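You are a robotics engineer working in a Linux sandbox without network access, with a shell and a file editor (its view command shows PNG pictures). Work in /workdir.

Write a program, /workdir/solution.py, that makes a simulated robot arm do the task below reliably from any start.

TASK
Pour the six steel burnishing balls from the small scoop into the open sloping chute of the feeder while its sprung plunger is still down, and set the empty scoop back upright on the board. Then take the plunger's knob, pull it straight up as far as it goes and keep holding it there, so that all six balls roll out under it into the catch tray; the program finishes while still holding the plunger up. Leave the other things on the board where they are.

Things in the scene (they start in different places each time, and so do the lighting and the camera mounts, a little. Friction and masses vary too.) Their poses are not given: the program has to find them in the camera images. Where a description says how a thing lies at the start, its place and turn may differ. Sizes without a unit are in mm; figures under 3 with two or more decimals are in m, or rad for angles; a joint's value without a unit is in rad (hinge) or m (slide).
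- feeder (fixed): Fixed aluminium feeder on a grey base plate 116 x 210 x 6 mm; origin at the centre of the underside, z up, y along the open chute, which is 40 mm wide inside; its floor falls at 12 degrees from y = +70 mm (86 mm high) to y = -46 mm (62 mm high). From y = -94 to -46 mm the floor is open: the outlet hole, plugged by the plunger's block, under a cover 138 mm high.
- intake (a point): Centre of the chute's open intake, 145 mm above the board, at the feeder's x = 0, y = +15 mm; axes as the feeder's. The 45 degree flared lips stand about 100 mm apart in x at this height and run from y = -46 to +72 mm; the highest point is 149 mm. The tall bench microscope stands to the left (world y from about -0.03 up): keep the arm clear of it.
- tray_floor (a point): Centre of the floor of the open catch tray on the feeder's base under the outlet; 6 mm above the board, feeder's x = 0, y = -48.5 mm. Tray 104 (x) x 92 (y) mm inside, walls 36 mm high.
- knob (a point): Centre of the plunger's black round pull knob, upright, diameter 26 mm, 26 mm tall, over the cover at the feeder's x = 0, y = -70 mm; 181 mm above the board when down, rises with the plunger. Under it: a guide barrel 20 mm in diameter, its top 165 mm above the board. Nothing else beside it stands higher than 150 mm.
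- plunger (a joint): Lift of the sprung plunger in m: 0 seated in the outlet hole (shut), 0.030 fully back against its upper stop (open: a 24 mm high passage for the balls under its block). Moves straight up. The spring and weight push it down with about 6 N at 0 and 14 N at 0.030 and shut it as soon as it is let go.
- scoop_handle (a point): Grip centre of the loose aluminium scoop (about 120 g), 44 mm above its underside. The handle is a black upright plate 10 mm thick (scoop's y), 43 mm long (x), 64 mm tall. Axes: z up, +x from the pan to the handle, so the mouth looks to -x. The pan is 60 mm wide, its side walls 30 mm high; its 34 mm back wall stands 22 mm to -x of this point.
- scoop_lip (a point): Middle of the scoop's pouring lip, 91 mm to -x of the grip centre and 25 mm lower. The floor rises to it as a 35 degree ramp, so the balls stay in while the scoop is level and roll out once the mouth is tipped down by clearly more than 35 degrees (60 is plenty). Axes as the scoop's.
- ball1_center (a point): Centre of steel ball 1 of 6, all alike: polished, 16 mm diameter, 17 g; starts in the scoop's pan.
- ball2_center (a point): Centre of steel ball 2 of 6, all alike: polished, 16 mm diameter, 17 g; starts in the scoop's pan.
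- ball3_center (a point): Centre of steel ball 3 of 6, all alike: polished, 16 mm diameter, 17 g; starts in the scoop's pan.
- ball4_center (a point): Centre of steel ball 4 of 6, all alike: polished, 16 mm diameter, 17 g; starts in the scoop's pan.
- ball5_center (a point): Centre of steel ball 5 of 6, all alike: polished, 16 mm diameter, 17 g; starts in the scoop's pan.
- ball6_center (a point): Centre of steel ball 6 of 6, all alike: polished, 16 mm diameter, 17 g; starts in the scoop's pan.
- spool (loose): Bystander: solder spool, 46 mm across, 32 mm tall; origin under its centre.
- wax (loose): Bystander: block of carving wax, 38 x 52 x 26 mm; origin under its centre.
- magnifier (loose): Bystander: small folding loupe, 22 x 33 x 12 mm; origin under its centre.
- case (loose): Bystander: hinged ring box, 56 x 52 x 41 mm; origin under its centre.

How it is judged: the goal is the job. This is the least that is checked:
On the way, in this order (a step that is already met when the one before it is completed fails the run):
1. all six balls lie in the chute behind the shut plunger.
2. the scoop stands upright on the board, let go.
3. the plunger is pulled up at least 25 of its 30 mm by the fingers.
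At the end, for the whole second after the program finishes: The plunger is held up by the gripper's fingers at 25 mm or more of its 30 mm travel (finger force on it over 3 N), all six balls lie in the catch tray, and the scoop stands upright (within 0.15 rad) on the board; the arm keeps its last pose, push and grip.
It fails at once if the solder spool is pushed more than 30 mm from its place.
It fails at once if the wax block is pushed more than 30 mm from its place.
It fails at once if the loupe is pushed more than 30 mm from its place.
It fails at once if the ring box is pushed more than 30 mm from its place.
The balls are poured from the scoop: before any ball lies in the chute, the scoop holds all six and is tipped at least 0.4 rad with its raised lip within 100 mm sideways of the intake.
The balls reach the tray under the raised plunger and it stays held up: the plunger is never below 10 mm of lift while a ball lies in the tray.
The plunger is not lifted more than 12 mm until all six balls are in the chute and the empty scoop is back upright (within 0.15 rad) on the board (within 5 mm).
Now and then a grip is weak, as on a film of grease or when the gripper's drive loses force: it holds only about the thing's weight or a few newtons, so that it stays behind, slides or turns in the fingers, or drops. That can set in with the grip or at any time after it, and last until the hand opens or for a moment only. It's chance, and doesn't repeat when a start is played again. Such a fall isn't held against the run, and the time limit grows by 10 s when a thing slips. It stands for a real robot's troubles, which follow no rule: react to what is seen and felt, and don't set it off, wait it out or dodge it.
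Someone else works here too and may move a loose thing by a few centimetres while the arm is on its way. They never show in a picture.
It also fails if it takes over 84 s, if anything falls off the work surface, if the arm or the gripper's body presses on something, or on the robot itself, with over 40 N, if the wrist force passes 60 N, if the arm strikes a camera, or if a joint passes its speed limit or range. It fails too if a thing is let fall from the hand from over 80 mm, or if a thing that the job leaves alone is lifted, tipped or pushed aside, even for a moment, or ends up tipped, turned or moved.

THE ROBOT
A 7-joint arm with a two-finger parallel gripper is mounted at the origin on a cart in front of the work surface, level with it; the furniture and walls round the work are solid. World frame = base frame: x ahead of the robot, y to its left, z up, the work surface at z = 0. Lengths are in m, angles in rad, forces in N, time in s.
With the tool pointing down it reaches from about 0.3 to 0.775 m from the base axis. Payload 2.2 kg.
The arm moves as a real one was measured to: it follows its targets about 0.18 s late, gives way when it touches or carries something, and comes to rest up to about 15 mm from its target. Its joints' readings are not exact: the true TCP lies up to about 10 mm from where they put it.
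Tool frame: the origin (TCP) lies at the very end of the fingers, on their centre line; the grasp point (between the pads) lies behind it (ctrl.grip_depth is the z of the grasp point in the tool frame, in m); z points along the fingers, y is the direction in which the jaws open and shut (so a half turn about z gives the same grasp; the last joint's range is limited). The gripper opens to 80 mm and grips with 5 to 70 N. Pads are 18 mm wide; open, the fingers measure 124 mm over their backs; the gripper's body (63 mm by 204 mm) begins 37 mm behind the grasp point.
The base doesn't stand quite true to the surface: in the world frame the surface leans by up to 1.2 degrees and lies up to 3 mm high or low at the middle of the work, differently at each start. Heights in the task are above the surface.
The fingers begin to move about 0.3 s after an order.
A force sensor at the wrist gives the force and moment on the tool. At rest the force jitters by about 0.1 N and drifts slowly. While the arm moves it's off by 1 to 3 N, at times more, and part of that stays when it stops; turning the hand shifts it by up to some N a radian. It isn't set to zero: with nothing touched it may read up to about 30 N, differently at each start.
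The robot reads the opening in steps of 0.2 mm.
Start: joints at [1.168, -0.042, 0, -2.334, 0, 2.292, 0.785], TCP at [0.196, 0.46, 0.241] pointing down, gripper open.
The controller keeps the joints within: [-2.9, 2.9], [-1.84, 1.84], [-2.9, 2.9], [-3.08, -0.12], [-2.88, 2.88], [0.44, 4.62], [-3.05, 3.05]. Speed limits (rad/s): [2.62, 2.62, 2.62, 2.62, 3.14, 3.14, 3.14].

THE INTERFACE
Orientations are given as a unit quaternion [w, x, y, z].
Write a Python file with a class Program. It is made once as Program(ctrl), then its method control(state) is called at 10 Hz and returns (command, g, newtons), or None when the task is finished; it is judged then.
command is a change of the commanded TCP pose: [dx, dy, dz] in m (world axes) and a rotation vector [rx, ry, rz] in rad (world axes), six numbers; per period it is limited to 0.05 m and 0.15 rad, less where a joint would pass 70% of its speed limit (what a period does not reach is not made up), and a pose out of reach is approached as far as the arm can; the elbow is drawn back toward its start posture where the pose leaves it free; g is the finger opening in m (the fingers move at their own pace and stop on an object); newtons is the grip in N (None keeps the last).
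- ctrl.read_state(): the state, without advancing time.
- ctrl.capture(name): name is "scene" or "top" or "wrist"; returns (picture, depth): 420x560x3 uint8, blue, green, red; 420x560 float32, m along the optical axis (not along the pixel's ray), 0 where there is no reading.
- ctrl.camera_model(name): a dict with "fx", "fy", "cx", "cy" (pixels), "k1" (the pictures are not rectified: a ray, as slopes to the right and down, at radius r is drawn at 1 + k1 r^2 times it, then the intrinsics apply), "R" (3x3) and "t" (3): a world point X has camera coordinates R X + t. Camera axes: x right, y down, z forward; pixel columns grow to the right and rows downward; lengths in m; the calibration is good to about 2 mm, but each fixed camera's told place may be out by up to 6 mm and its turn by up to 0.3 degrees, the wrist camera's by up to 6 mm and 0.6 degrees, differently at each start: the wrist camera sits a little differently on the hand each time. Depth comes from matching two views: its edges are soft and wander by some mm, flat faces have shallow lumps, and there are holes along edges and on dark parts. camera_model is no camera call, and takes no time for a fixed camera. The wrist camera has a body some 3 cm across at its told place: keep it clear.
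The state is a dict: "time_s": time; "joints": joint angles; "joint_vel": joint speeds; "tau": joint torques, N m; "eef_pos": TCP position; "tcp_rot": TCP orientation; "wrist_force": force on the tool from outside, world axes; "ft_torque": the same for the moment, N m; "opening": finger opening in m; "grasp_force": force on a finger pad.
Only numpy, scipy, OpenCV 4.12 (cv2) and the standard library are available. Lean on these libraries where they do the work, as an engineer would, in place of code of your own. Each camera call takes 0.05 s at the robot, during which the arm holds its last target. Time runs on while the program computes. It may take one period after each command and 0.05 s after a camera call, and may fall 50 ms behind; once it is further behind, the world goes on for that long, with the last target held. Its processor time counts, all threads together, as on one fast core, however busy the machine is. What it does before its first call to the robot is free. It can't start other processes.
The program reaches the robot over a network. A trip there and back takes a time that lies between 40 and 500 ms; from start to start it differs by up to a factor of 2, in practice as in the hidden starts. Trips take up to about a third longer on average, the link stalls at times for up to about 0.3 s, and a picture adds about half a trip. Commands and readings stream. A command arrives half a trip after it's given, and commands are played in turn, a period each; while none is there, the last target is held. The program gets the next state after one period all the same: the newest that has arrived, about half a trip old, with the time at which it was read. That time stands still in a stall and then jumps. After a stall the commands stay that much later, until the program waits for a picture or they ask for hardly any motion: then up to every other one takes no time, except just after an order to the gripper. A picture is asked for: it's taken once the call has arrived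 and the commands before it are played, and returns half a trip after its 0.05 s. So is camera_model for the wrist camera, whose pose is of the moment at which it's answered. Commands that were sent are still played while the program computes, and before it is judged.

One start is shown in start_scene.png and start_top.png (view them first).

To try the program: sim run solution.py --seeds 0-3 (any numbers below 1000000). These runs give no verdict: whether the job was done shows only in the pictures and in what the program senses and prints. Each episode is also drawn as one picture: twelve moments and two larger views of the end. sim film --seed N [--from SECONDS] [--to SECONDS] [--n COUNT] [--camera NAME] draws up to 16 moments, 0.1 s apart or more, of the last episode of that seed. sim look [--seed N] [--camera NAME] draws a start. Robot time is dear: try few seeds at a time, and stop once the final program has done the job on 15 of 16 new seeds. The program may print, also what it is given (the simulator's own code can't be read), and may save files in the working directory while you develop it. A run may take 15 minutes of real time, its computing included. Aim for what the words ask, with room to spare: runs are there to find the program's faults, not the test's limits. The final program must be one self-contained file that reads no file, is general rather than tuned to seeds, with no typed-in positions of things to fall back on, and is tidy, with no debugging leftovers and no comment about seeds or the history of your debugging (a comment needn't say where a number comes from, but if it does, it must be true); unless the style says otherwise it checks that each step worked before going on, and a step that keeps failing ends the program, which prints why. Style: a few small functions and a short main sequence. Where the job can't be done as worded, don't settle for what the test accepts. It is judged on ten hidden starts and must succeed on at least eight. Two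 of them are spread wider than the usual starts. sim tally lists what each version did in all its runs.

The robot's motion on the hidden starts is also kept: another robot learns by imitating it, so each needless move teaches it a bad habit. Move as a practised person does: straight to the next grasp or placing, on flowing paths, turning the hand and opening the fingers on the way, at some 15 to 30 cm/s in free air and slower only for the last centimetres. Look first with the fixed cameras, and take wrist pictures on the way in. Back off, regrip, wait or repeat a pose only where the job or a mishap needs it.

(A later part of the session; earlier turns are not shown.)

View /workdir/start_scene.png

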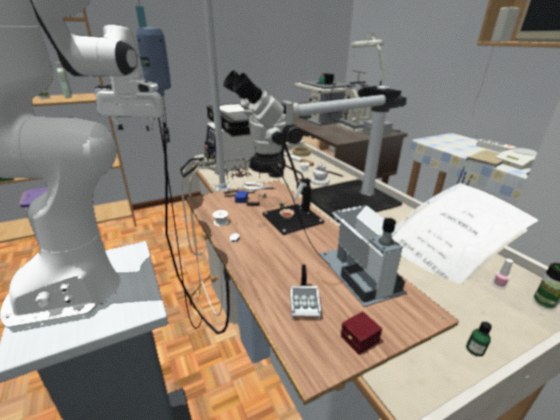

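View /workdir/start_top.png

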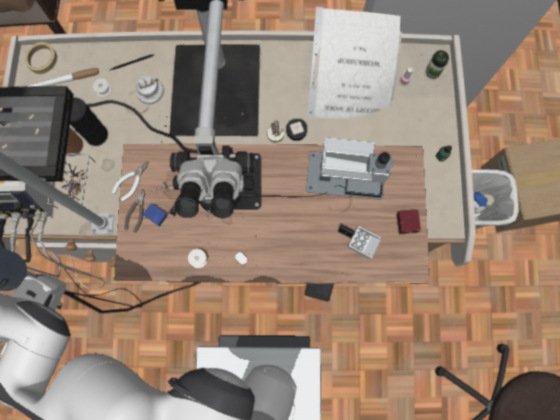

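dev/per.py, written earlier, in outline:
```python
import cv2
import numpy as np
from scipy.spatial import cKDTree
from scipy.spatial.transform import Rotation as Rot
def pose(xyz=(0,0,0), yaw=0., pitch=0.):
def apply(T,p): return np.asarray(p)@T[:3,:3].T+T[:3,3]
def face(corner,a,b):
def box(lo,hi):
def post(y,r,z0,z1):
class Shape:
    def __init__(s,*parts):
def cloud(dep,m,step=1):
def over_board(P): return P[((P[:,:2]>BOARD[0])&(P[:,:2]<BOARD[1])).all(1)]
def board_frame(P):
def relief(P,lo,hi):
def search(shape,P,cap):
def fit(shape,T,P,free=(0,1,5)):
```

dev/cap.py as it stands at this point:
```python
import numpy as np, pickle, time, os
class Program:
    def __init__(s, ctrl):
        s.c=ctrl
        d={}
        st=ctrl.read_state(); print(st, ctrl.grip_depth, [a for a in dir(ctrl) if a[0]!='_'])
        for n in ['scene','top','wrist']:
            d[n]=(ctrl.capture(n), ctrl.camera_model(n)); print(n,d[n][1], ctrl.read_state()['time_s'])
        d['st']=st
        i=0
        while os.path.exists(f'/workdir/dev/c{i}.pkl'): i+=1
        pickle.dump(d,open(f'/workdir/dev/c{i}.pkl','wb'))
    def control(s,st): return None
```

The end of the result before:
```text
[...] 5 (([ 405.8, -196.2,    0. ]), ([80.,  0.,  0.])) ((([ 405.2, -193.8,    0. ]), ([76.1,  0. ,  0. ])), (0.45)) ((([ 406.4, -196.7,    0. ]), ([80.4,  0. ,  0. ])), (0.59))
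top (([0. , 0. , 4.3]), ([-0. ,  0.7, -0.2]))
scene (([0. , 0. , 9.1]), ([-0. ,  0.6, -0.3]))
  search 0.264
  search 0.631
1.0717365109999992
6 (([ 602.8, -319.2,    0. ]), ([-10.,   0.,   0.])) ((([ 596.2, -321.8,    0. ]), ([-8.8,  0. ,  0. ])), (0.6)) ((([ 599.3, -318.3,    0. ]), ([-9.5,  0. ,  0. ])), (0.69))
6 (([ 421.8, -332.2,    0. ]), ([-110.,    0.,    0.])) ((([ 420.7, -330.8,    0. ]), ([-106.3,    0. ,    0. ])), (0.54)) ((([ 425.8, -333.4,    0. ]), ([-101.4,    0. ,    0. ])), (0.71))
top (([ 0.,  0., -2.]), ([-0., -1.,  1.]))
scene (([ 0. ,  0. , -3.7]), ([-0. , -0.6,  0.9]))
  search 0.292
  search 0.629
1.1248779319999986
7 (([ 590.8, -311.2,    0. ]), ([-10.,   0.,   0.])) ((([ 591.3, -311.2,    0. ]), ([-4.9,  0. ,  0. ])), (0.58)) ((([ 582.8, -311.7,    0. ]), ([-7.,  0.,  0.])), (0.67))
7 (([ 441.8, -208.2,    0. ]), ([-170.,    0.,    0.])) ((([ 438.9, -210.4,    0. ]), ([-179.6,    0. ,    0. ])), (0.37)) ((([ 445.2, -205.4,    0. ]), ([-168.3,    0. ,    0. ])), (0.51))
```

```bash
cd /workdir; cat > dev/t1.py <<'E'
from per import *
import pickle
I=[]
for i in range(8):
    d=pickle.load(open(f'dev/c{i}.pkl','rb'));Ps=[]
    for n in('top','scene'):
        (im,dep),m=d[n]; P=cloud(dep,m); B=board_frame(P); P=over_board(apply(inv(B),P)); Ps.append(P[(P[:,2]>.01)&(P[:,2]<.21)])
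    lo,hi=np.array([.3,-.46]),np.array([.7,-.06])
    I.append(np.vstack([cv2.resize(cv2.applyColorMap(np.clip(relief(p,lo,hi)[::-1,::-1]/.08*255,0,255).astype('u1'),cv2.COLORMAP_TURBO),None,fx=4,fy=4,interpolation=0) for p in Ps]))
cv2.imwrite('dev/A.png',np.vstack([np.hstack(I[:4]),np.hstack(I[4:])]))
E
python3 dev/t1.py
```

View /workdir/dev/A.png

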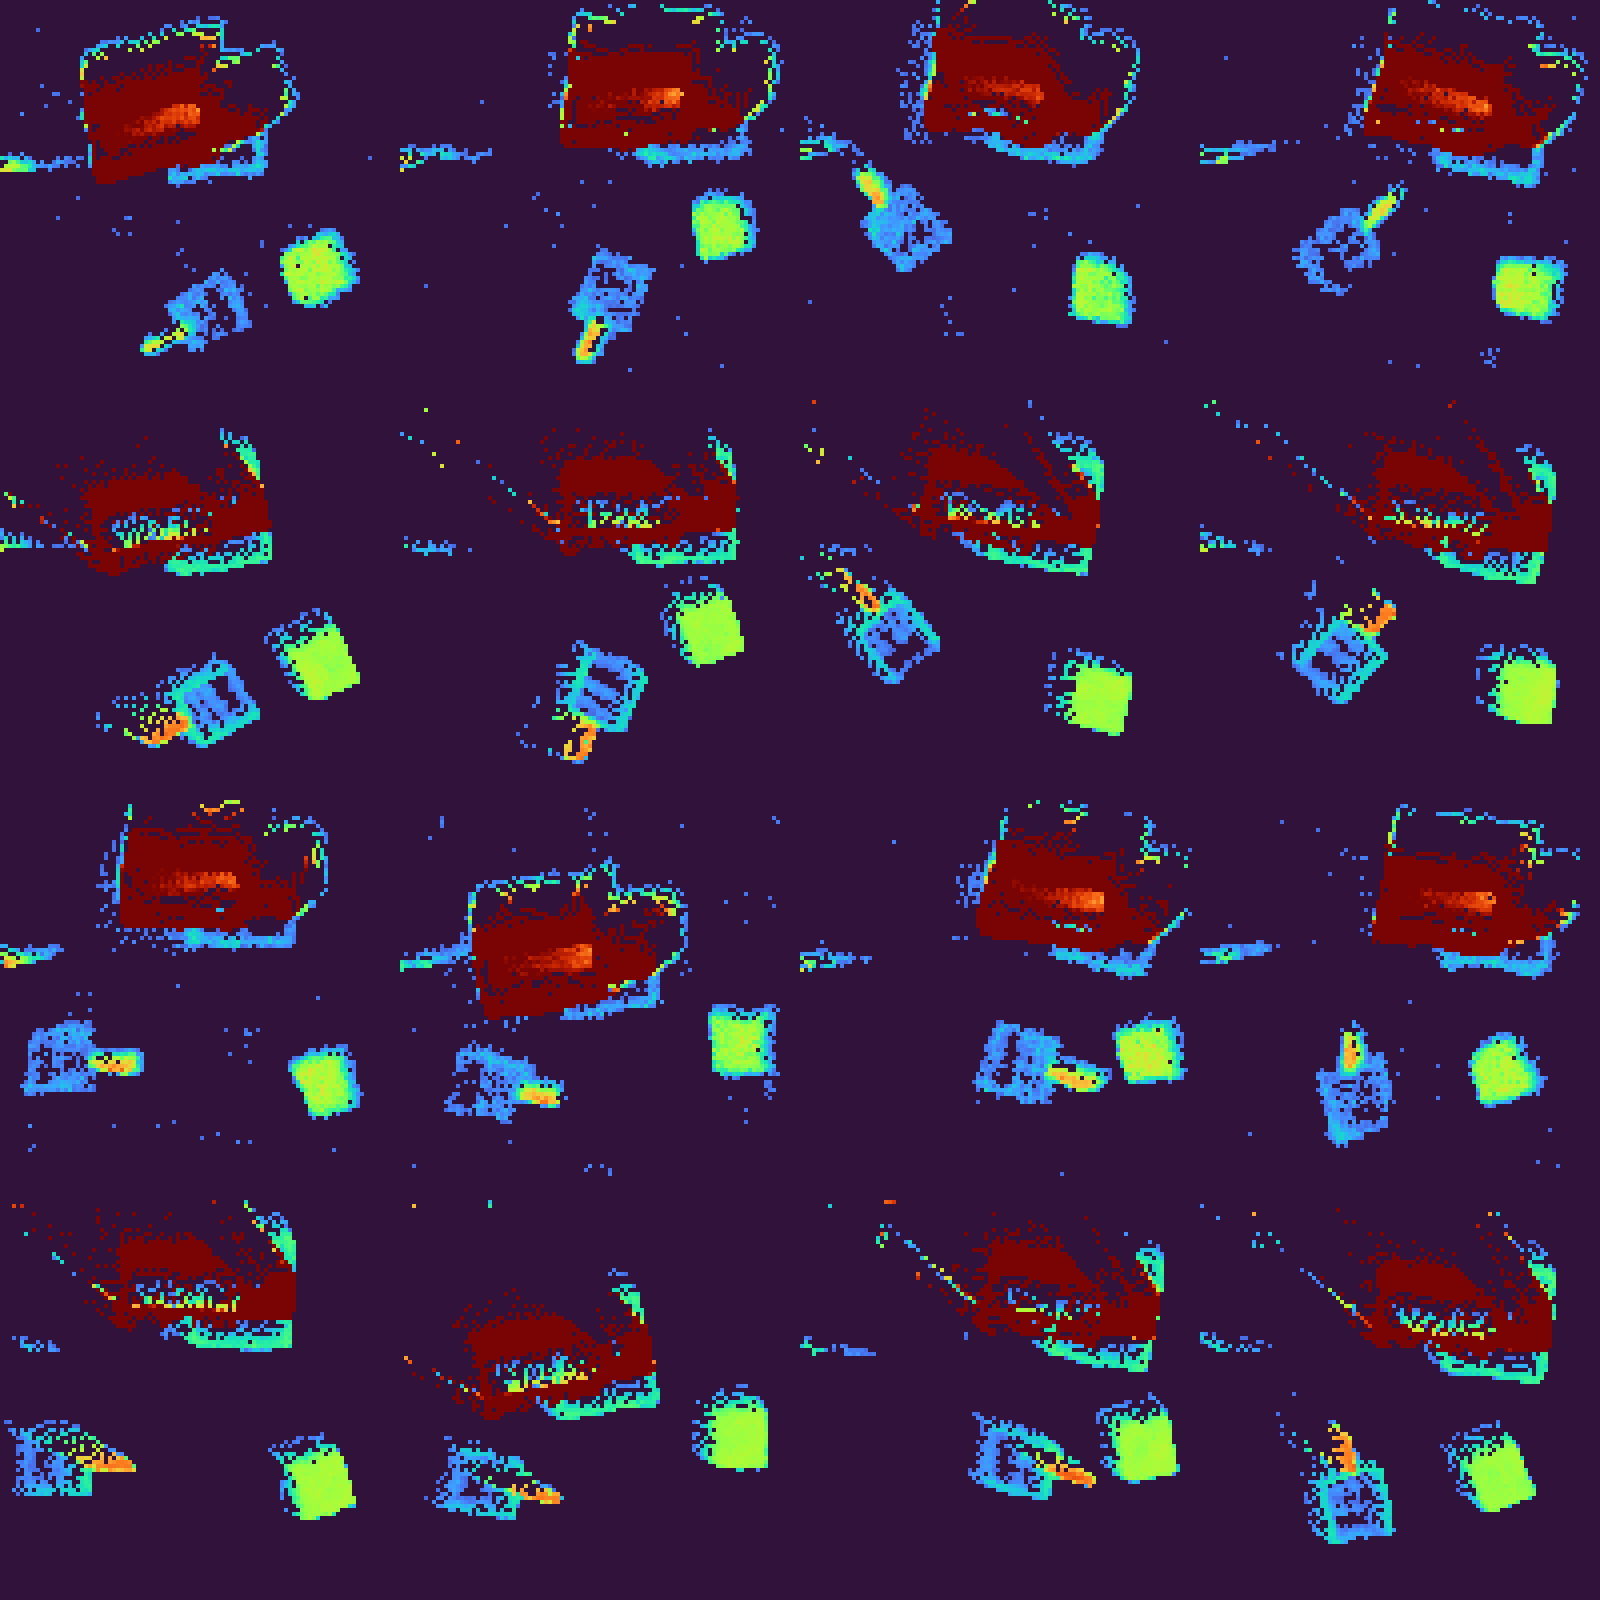

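```bash
cd /workdir; cat > dev/t2.py <<'E'
from per import *
import pickle,time
CELL=.004
def soft(H): return cv2.blur(cv2.dilate(H,np.ones((3,3))),(3,3))
balls=[face((x-5,y-5,17),(10,0,0),(0,10,0)) for x in(-33,-52) for y in(-18,0,18)]
S2=Shape(np.c_[SCOOP.points,SCOOP.normals],*balls)
def search(shape,P):
    lo,hi=np.array([.2,-.55]),np.array([.8,.1]); r=np.full(2,np.hypot(*shape.points[:,:2].T).max()+.015)
    H=soft(relief(P,lo,hi)); best=[]
    for yaw in np.arange(0,2*np.pi,np.pi/18):
        t=soft(relief(apply(pose(yaw=yaw),shape.points[::3]),-r,r))
        mask=cv2.dilate((t>0).astype(np.float32),np.ones((3,3)))
        cost=cv2.matchTemplate(H,t,cv2.TM_SQDIFF,mask=mask)/(t**2).sum()
        c,_,(j,i),_=cv2.minMaxLoc(cost); best.append((c,*(lo+r+CELL*np.array([i,j])),yaw))
    c,x,y,yaw=min(best); o=min(b for b in best if np.cos(b[3]-yaw)<.7);print('  search',round(c,3),round(o[0],3),end=' '); return pose((x,y,0),yaw)
for i in range(8):
    d=pickle.load(open(f'dev/c{i}.pkl','rb'));Ps=[]
    for n in('top','scene'):
        (im,dep),m=d[n]; P=cloud(dep,m); B=board_frame(P); P=over_board(apply(inv(B),P)); Ps.append(P[(P[:,2]>.01)&(P[:,2]<.21)])
    for P in Ps+[np.vstack(Ps)]:
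        T=search(S2,P); print(i,show(T),show(fit(S2,T,P)[0]))
    search(FEEDER,P);print()
E
python3 dev/t2.py| sed 's/array//g; s/np.float64//g'
```

```text
  search 0.177 0.405 0 (([ 358.8, -223.2,    0. ]), ([120.,   0.,   0.])) (([ 356.9, -223.8,    0. ]), ([119.5,   0. ,   0. ]))
  search 0.152 0.338 0 (([ 370.8, -223.2,    0. ]), ([120.,   0.,   0.])) (([ 369. , -228.8,    0. ]), ([119.,   0.,   0.]))
  search 0.167 0.373 0 (([ 366.8, -223.2,    0. ]), ([120.,   0.,   0.])) (([ 368.1, -227.3,    0. ]), ([119.5,   0. ,   0. ]))
  search 0.127 0.195 
  search 0.103 0.405 1 (([ 358.8, -251.2,    0. ]), ([160.,   0.,   0.])) (([ 356.3, -247.9,    0. ]), ([157.5,   0. ,   0. ]))
  search 0.123 0.39 1 (([ 358.8, -243.2,    0. ]), ([160.,   0.,   0.])) (([ 358.7, -243.9,    0. ]), ([155.9,   0. ,   0. ]))
  search 0.167 0.373 1 (([ 358.8, -243.2,    0. ]), ([160.,   0.,   0.])) (([ 358.7, -244. ,    0. ]), ([155.8,   0. ,   0. ]))
  search 0.139 0.231 
  search 0.12 0.36 2 (([ 514.8, -131.2,    0. ]), ([40.,  0.,  0.])) (([ 513.7, -130.4,    0. ]), ([39.7,  0. ,  0. ]))
  search 0.106 0.292 2 (([ 506.8, -119.2,    0. ]), ([40.,  0.,  0.])) (([ 502.4, -125.2,    0. ]), ([39.7,  0. ,  0. ]))
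  search 0.182 0.334 2 (([ 510.8, -123.2,    0. ]), ([40.,  0.,  0.])) (([ 503.5, -124.8,    0. ]), ([39.9,  0. ,  0. ]))
  search 0.137 0.231 
  search 0.185 0.385 3 (([ 490.8, -239.2,    0. ]), ([-40.,   0.,   0.])) (([ 486.4, -238.2,    0. ]), ([-44.,   0.,   0.]))
  search 0.156 0.381 3 (([ 482.8, -235.2,    0. ]), ([-40.,   0.,   0.])) (([ 481. , -239.6,    0. ]), ([-43.4,   0. ,   0. ]))
  search 0.126 0.384 3 (([ 486.8, -239.2,    0. ]), ([-40.,   0.,   0.])) (([ 481.8, -240.4,    0. ]), ([-43.8,   0. ,   0. ]))
  search 0.123 0.227 
  search 0.123 0.372 4 (([ 434.8, -175.2,    0. ]), ([-100.,    0.,    0.])) (([ 434.6, -177.6,    0. ]), ([-95.9,   0. ,   0. ]))
  search 0.174 0.393 4 (([ 434.8, -171.2,    0. ]), ([-100.,    0.,    0.])) (([ 436.2, -171.6,    0. ]), ([-90.9,   0. ,   0. ]))
  search 0.183 0.394 4 (([ 434.8, -175.2,    0. ]), ([-100.,    0.,    0.])) (([ 436. , -172.3,    0. ]), ([-92.,   0.,   0.]))
  search 0.136 0.201 
  search 0.106 0.354 5 (([ 406.8, -199.2,    0. ]), ([-100.,    0.,    0.])) (([ 403.7, -200.8,    0. ]), ([-101.,    0.,    0.]))
  search 0.069 0.383 5 (([ 406.8, -199.2,    0. ]), ([-100.,    0.,    0.])) (([ 406.2, -199.8,    0. ]), ([-100.2,    0. ,    0. ]))
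  search 0.081 0.399 5 (([ 406.8, -199.2,    0. ]), ([-100.,    0.,    0.])) (([ 405.8, -199.7,    0. ]), ([-100.4,    0. ,    0. ]))
  search 0.134 0.224 
  search 0.089 0.402 6 (([ 422.8, -335.2,    0. ]), ([-100.,    0.,    0.])) (([ 420.2, -332.6,    0. ]), ([-106.3,    0. ,    0. ]))
  search 0.097 0.369 6 (([ 426.8, -331.2,    0. ]), ([-100.,    0.,    0.])) (([ 425.8, -333.4,    0. ]), ([-101.4,    0. ,    0. ]))
  search 0.143 0.384 6 (([ 422.8, -331.2,    0. ]), ([-110.,    0.,    0.])) (([ 425.6, -332.8,    0. ]), ([-101.5,    0. ,    0. ]))
  search 0.137 0.203 
  search 0.138 0.391 7 (([ 450.8, -211.2,    0. ]), ([10.,  0.,  0.])) (([ 455.6, -210.5,    0. ]), ([6.8, 0. , 0. ]))
  search 0.107 0.351 7 (([ 450.8, -203.2,    0. ]), ([10.,  0.,  0.])) (([ 447.8, -204.8,    0. ]), ([13.3,  0. ,  0. ]))
  search 0.162 0.354 7 (([ 450.8, -203.2,    0. ]), ([10.,  0.,  0.])) (([ 448.3, -204.9,    0. ]), ([13.,  0.,  0.]))
  search 0.139 0.226
```

```bash
cd /workdir; sed -i '/print(st/s/; print.*//; s/; print(n,.*//' dev/cap.py; sim run dev/cap.py --seeds 8-39 | grep -c ran; cat > dev/t3.py <<'E'
exec(open('dev/t2.py').read().split('for i in range(8)')[0])
I=[];R=[]
for i in range(40):
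    d=pickle.load(open(f'dev/c{i}.pkl','rb'));Ps=[]
    for n in('top','scene'):
        (im,dep),m=d[n]; P=cloud(dep,m); B=board_frame(P); P=over_board(apply(inv(B),P)); Ps.append(P[(P[:,2]>.01)&(P[:,2]<.21)])
    P=np.vstack(Ps)
    S=fit(S2,search(S2,P),P)[0];F=fit(FEEDER,search(FEEDER,P),P)[0]
    L=apply(inv(S)@F,FEEDER.points); L=L[L[:,2]>.075]
    q=abs(L[:,:2])-[.0315,.102]; c=(np.linalg.norm(np.maximum(q,0),axis=1)+np.minimum(q.max(1),0)).min()
    print(i,show(S)[0][:2],show(S)[1][0],show(F)[0][:2],show(F)[1][0],'clear',round(c*1000));R.append((S,F))
    im=cv2.resize(d['top'][0][0][120:300,260:450],None,fx=1.3,fy=1.3);cv2.putText(im,str(i),(5,20),0,.7,(255,0,0),2);I.append(im)
pickle.dump(R,open('dev/R.pkl','wb'))
cv2.imwrite('dev/A.png',np.vstack([np.hstack(I[k:k+8]) for k in range(0,40,8)]))
E
python3 dev/t3.py
```

View /workdir/dev/A.png

```text
32
  search 0.167 0.373   search 0.127 0.195 0 [ 368.1 -227.3] 119.5 [ 576.5 -227.2] 10.1 clear 47
  search 0.167 0.373   search 0.139 0.231 1 [ 358.7 -244. ] 155.8 [ 591.1 -297. ] 2.4 clear 124
  search 0.182 0.334   search 0.137 0.231 2 [ 503.5 -124.8] 39.9 [ 594.5 -258.6] -9.1 clear -27
  search 0.126 0.384   search 0.123 0.227 3 [ 481.8 -240.4] -43.8 [ 588.8 -310.6] -11.2 clear 13
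  search 0.183 0.394   search 0.136 0.201 4 [ 436.  -172.3] -92.0 [ 610.  -254.8] -2.5 clear 24
  search 0.081 0.399   search 0.134 0.224 5 [ 405.8 -199.7] -100.4 [ 533.4 -212.5] 10.3 clear -26
  search 0.143 0.384   search 0.137 0.203 6 [ 425.6 -332.8] -101.5 [ 599.1 -318.6] -9.5 clear 15
  search 0.162 0.354   search 0.139 0.226 7 [ 448.3 -204.9] 13.0 [ 583.3 -312.2] -7.2 clear 32
  search 0.109 0.348   search 0.118 0.203 8 [ 429.  -258.2] 46.8 [ 592.6 -188.8] -7.7 clear 39
  search 0.127 0.384   search 0.128 0.237 9 [ 390.7 -248.8] -98.8 [ 595.7 -260.5] -11.1 clear 50
  search 0.197 0.384   search 0.164 0.226 10 [ 406.1 -154.4] 159.3 [ 611.9 -234.8] 5.6 clear 112
  search 0.086 0.403   search 0.139 0.192 11 [ 402.3 -282.8] -119.0 [ 578.1 -201.1] 6.6 clear 58
  search 0.152 0.389   search 0.103 0.217 12 [ 478.2 -300.5] -18.0 [ 550.7 -142.5] -6.9 clear -18
  search 0.167 0.418   search 0.123 0.211 13 [499.8 -63.5] 50.7 [ 616.7 -258.4] -6.2 clear 32
  search 0.127 0.323   search 0.128 0.215 14 [ 497.8 -224.1] 75.5 [ 602.4 -282.4] -10.7 clear -31
  search 0.126 0.372   search 0.132 0.22 15 [ 390.7 -194. ] 162.0 [ 596.2 -291.8] 4.5 clear 120
  search 0.171 0.388   search 0.146 0.198 16 [ 428.  -180.7] -83.1 [ 553.5 -302.4] -2.5 clear 25
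  search 0.112 0.339   search 0.127 0.22 17 [ 442.1 -128.5] 135.0 [ 611.2 -320.2] -9.5 clear 140
  search 0.193 0.402   search 0.125 0.198 18 [ 519.6 -330.2] 82.2 [ 593.3 -180.1] -3.6 clear 29
  search 0.181 0.397   search 0.117 0.234 19 [443.5 -82.5] -85.7 [ 537.8 -203.8] -13.4 clear 12
  search 0.123 0.305   search 0.133 0.212 20 [ 469.5 -180.4] 86.4 [ 590.5 -214.4] 0.3 clear -31
  search 0.194 0.346   search 0.132 0.209 21 [ 472.2 -157.4] -174.7 [ 585.9 -321.2] -1.1 clear 23
  search 0.128 0.348   search 0.126 0.21 22 [ 417.2 -192.6] 40.4 [ 592.  -152.7] 2.8 clear 59
  search 0.115 0.368   search 0.126 0.201 23 [ 449.4 -119.9] 53.4 [ 573.  -128.4] -3.0 clear -21
  search 0.203 0.37   search 0.137 0.2 24 [ 458.1 -190.7] 3.5 [ 586.1 -247.4] 5.4 clear 39
  search 0.163 0.338   search 0.133 0.203 25 [ 449.9 -198.2] 13.1 [ 601.5 -256.1] -3.6 clear 44
  search 0.125 0.383   search 0.115 0.209 26 [ 456.5 -281.2] -42.6 [ 573.5 -166.9] 0.4 clear -7
  search 0.204 0.397   search 0.14 0.221 27 [515.7 -79.8] 148.7 [ 613.3 -294.8] -4.3 clear 86
  search 0.082 0.405   search 0.136 0.218 28 [ 414.1 -260.3] -110.0 [ 612.  -153.1] 6.7 clear 76
  search 0.131 0.383   search 0.128 0.227 29 [ 382.4 -218.7] 78.1 [ 560.4 -272.4] -5.9 clear 27
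  search 0.151 0.405   search 0.136 0.228 30 [ 460.7 -164.6] 56.4 [ 587.3 -203.8] 2.5 clear -19
  search 0.145 0.358   search 0.136 0.228 31 [ 475.6 -303.5] -54.9 [ 597.7 -309.3] -0.2 clear -21
  search 0.194 0.326   search 0.133 0.231 32 [ 425.1 -190.7] 144.1 [ 615.3 -301.1] -4.3 clear 106
  search 0.219 0.385   search 0.116 0.214 33 [ 498.1 -397.5] -87.6 [ 561.2 -151.3] 4.9 clear 114
  search 0.155 0.407   search 0.107 0.237 34 [ 367.  -332.9] -156.9 [ 573.5 -211. ] 10.3 clear 146
  search 0.233 0.373   search 0.117 0.207 35 [ 386.6 -247.9] -174.9 [ 570.3 -191.2] 3.5 clear 104
  search 0.126 0.338   search 0.151 0.23 36 [ 391.5 -189.9] 97.1 [ 569.7 -293.6] 4.7 clear 24
  search 0.165 0.407   search 0.139 0.213 37 [ 362.9 -243.5] -157.5 [ 584. -171.] -1.9 clear 135
  search 0.154 0.418   search 0.141 0.233 38 [ 430.6 -308.4] -42.3 [ 547.3 -199.9] 2.1 clear -12
  search 0.157 0.347   search 0.129 0.224 39 [ 374.9 -207.4] 179.2 [ 574.4 -261. ] -4.6 clear 115
```

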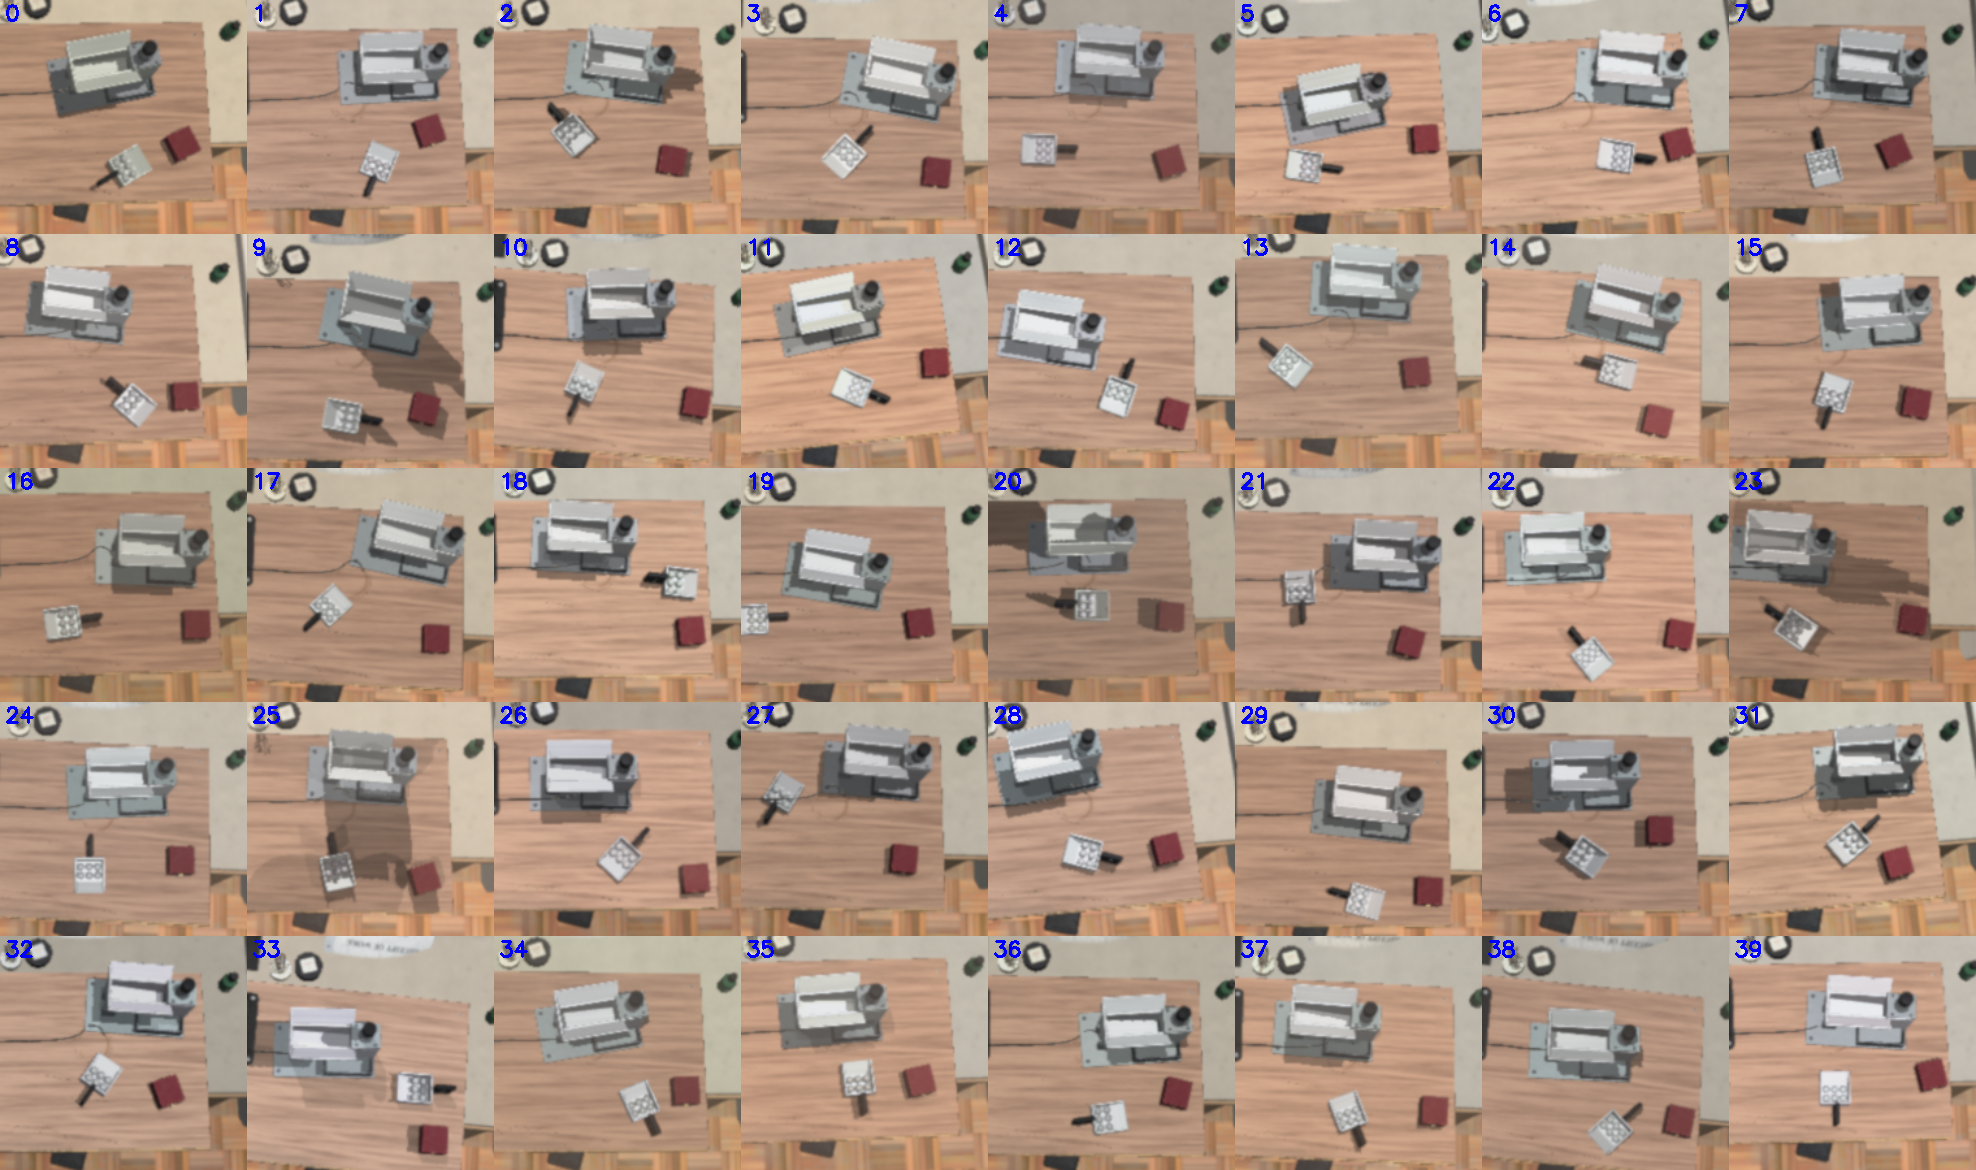

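```bash
cd /workdir; (sed '/^if __name__/,$d' dev/per.py; cat <<'E'
import pickle
DOWN=np.diag([1.,-1,-1,1])
def tcp(st):
    T=pose(st['eef_pos']); T[:3,:3]=Rot.from_quat(np.roll(st['tcp_rot'],-1)).as_matrix(); return T@DOWN
def vec(T):
    e=Rot.from_matrix(T[:3,:3]).as_euler('ZYX'); e[0]=(e[0]-.3+np.pi)%(2*np.pi)+.3-np.pi; return np.r_[T[:3,3],e]
class Program:
    def __init__(s,c):
        s.c=c; s.st=c.read_state(); s.cmd=vec(tcp(s.st)); s.g=.036; s.N=60; s.log=[]; s.pics=[]; s.gen=s.main()
    def control(s,st):
        s.st=st; s.log.append((st,s.cmd.copy())); v=next(s.gen,None)
        if v is None: pickle.dump((s.log,s.pics),open('/workdir/dev/x.pkl','wb')); return None
        r=(Rot.from_euler('ZYX',v[3:])*Rot.from_euler('ZYX',s.cmd[3:]).inv()).as_rotvec(); d=np.r_[v[:3]-s.cmd[:3],r]; s.cmd=v
        return d,s.g,s.N
    def move(s,*Ts,v=.25,w=1.):
        W=np.array([s.cmd]+[vec(T) for T in Ts]); D=np.diff(W,axis=0)
        t=np.r_[0,np.cumsum(np.maximum(np.linalg.norm(D[:,:3],axis=1)/v,np.linalg.norm(D[:,3:],axis=1)/w)+1e-3)]
        k=np.hanning(7)[1:-1];k/=k.sum(); tt=np.arange(-.3,t[-1]+.5,.1)
        yield from np.array([np.convolve(np.interp(tt,t,c),k,'valid') for c in W.T]).T
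    def wait(s,n):
        for _ in range(n): yield s.cmd
    def pic(s,name,cams=('wrist',)):
        for n in cams: s.pics.append((name,n,s.c.capture(n),s.c.camera_model(n),s.c.read_state()))
        print(name,s.st['time_s'],np.round((vec(tcp(s.st))-s.cmd)*1000,1),np.round(s.st['joints'],2),s.st['opening'],s.st['grasp_force'])
    def main(s):
        (im,dep),m=s.c.capture('scene'),s.c.camera_model('scene'); B=board_frame(cloud(dep,m))
        S,F=pickle.load(open('/workdir/dev/R.pkl','rb'))[1]; S=B@S;F=B@F
        G=pose((0,0,.036),np.pi)
        yield from s.move(pose((.29,.2,.22),.7),pose((.30,-.05,.2),0),S@pose((0,0,.09))@G)
        yield from s.wait(8); s.pic('hover')
        _,_,(im,dep),m,_=s.pics[-1]; P=cloud(dep,m,2); P=P[apply(inv(B),P)[:,2]>.006]; S,q=fit(SCOOP,S,P); print(show(S),q)
        off=s.cmd[:3]-s.st['eef_pos']
        yield from s.move(pose(off)@S@G,v=.1); yield from s.wait(8); s.pic('down')
        s.g=0; yield from s.wait(12); s.pic('grip')
        yield from s.move(pose((0,0,.17))@S@G,v=.2);yield from s.wait(6); s.pic('lift',('wrist','scene'))
        L=pose((.091,0,-.019))@G
        yield from s.move(F@pose((0,.03,.195),np.pi/2)@L);yield from s.wait(6); s.pic('pre')
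        yield from s.move(F@pose((0,.025,.17),np.pi/2,-.45)@L,w=.6);yield from s.wait(4); s.pic('p25')
        yield from s.move(F@pose((0,.025,.165),np.pi/2,-.96)@L,w=.35);yield from s.wait(8); s.pic('p55',('wrist','scene','top'))
        yield from s.move(F@pose((0,.03,.195),np.pi/2)@L,pose((0,0,.17))@S@G,pose(off)@S@G);yield from s.wait(6); s.pic('set')
        s.g=.06; yield from s.wait(8)
        yield from s.move(pose((0,0,.2))@S@G,F@pose((0,-.07,.24),np.pi/2));yield from s.wait(6); s.pic('knobhover')
        off=s.cmd[:3]-s.st['eef_pos']
        yield from s.move(pose(off)@F@pose((0,-.07,.171),np.pi/2),v=.1);yield from s.wait(6); s.pic('knob')
        s.g=0; yield from s.wait(10); s.pic('kgrip')
        yield from s.move(pose(off)@F@pose((0,-.07,.211),np.pi/2),v=.025);yield from s.wait(15); s.pic('up',('wrist','scene'))
E
) > dev/x.py; sim run dev/x.py --seeds 1; ls pics
```

```text
seed 1: ran (35.51 s)
  peaks (forces smoothed over 0.04 s; joint_speed as a share of its limit): {'wrist_N': 40.53, 'joint_speed': 0.42}
  printed:
    hover 4.3083 [ -3.7   4.3  -1.3 -12.6   6.7  -6.4] [-0.06  0.04 -0.53 -2.62  0.01  2.63  0.63] 0.036084 0.0
    (array([ 354.7, -244.8,    1.3]), array([158.6,  -0.8,   0.2])) 0.2033898305084746
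    down 6.6583 [  3.4   4.4  30.5 -19.  -32.7  13.6] [-0.39  0.21 -0.18 -2.61  0.17  2.83  0.45] 0.036084 11.451858701967836
    grip 8.075 [  8.5   5.9  31.   12.1 -40.8  11.2] [-0.44  0.21 -0.12 -2.61  0.13  2.84  0.46] 0.000388 10.281540755636343
    lift 10.2 [  1.9   1.6  -4.3  10.1 -10.5  13. ] [-0.5  -0.16 -0.1  -2.59 -0.01  2.42  0.56] 0.000388 0.0
    pre 12.7833 [-5.5  1.1 -0.5 14.8  3.8 11.2] [-0.34  0.3   0.05 -1.96 -0.01  2.26  2.01] 0.000388 0.0
    p25 14.6083 [ -6.1   0.2  -1.7 -25.5 -36.9 -19.5] [-0.52  0.43  0.1  -1.72  0.34  1.92  1.76] 0.000388 0.0
    p55 17.5333 [ -3.5   3.2  -1.7 -18.4 -28.5 -19.7] [-0.8   0.73  0.28 -1.32  0.55  1.44  1.69] 0.000388 0.0
    set 21.8833 [  2.6   4.2  30.3 -16.9 -27.5  -7.9] [-0.61  0.21  0.01 -2.61 -0.04  2.84  0.61] 0.000388 10.05037199036451
    knobhover 26.7083 [ -2.4   6.    0.3 -27.4   2.4 -11.9] [-0.6   0.53  0.07 -1.53 -0.04  2.06 -1.32] 0.059946 0.0
    knob 28.75 [ -2.    2.9   0.7 -22.9  -1.    6.5] [-0.59  0.64  0.04 -1.53 -0.04  2.15 -1.33] 0.059946 0.0
    kgrip 29.9833 [ -2.5   2.2   0.6 -20.6   4.6  10.2] [-0.58  0.64  0.03 -1.53 -0.04  2.15 -1.34] 0.002134 0.0
    up 33.8167 [ -0.5   0.   -4.6 -19.4  18.5  -0.6] [-0.57  0.6   0.02 -1.51 -0.04  2.1  -1.34] 0.000388 0.0
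seed 1 drawn, picture: /workdir/pics/film_41_1.png
1 run
film_41_1.png
```

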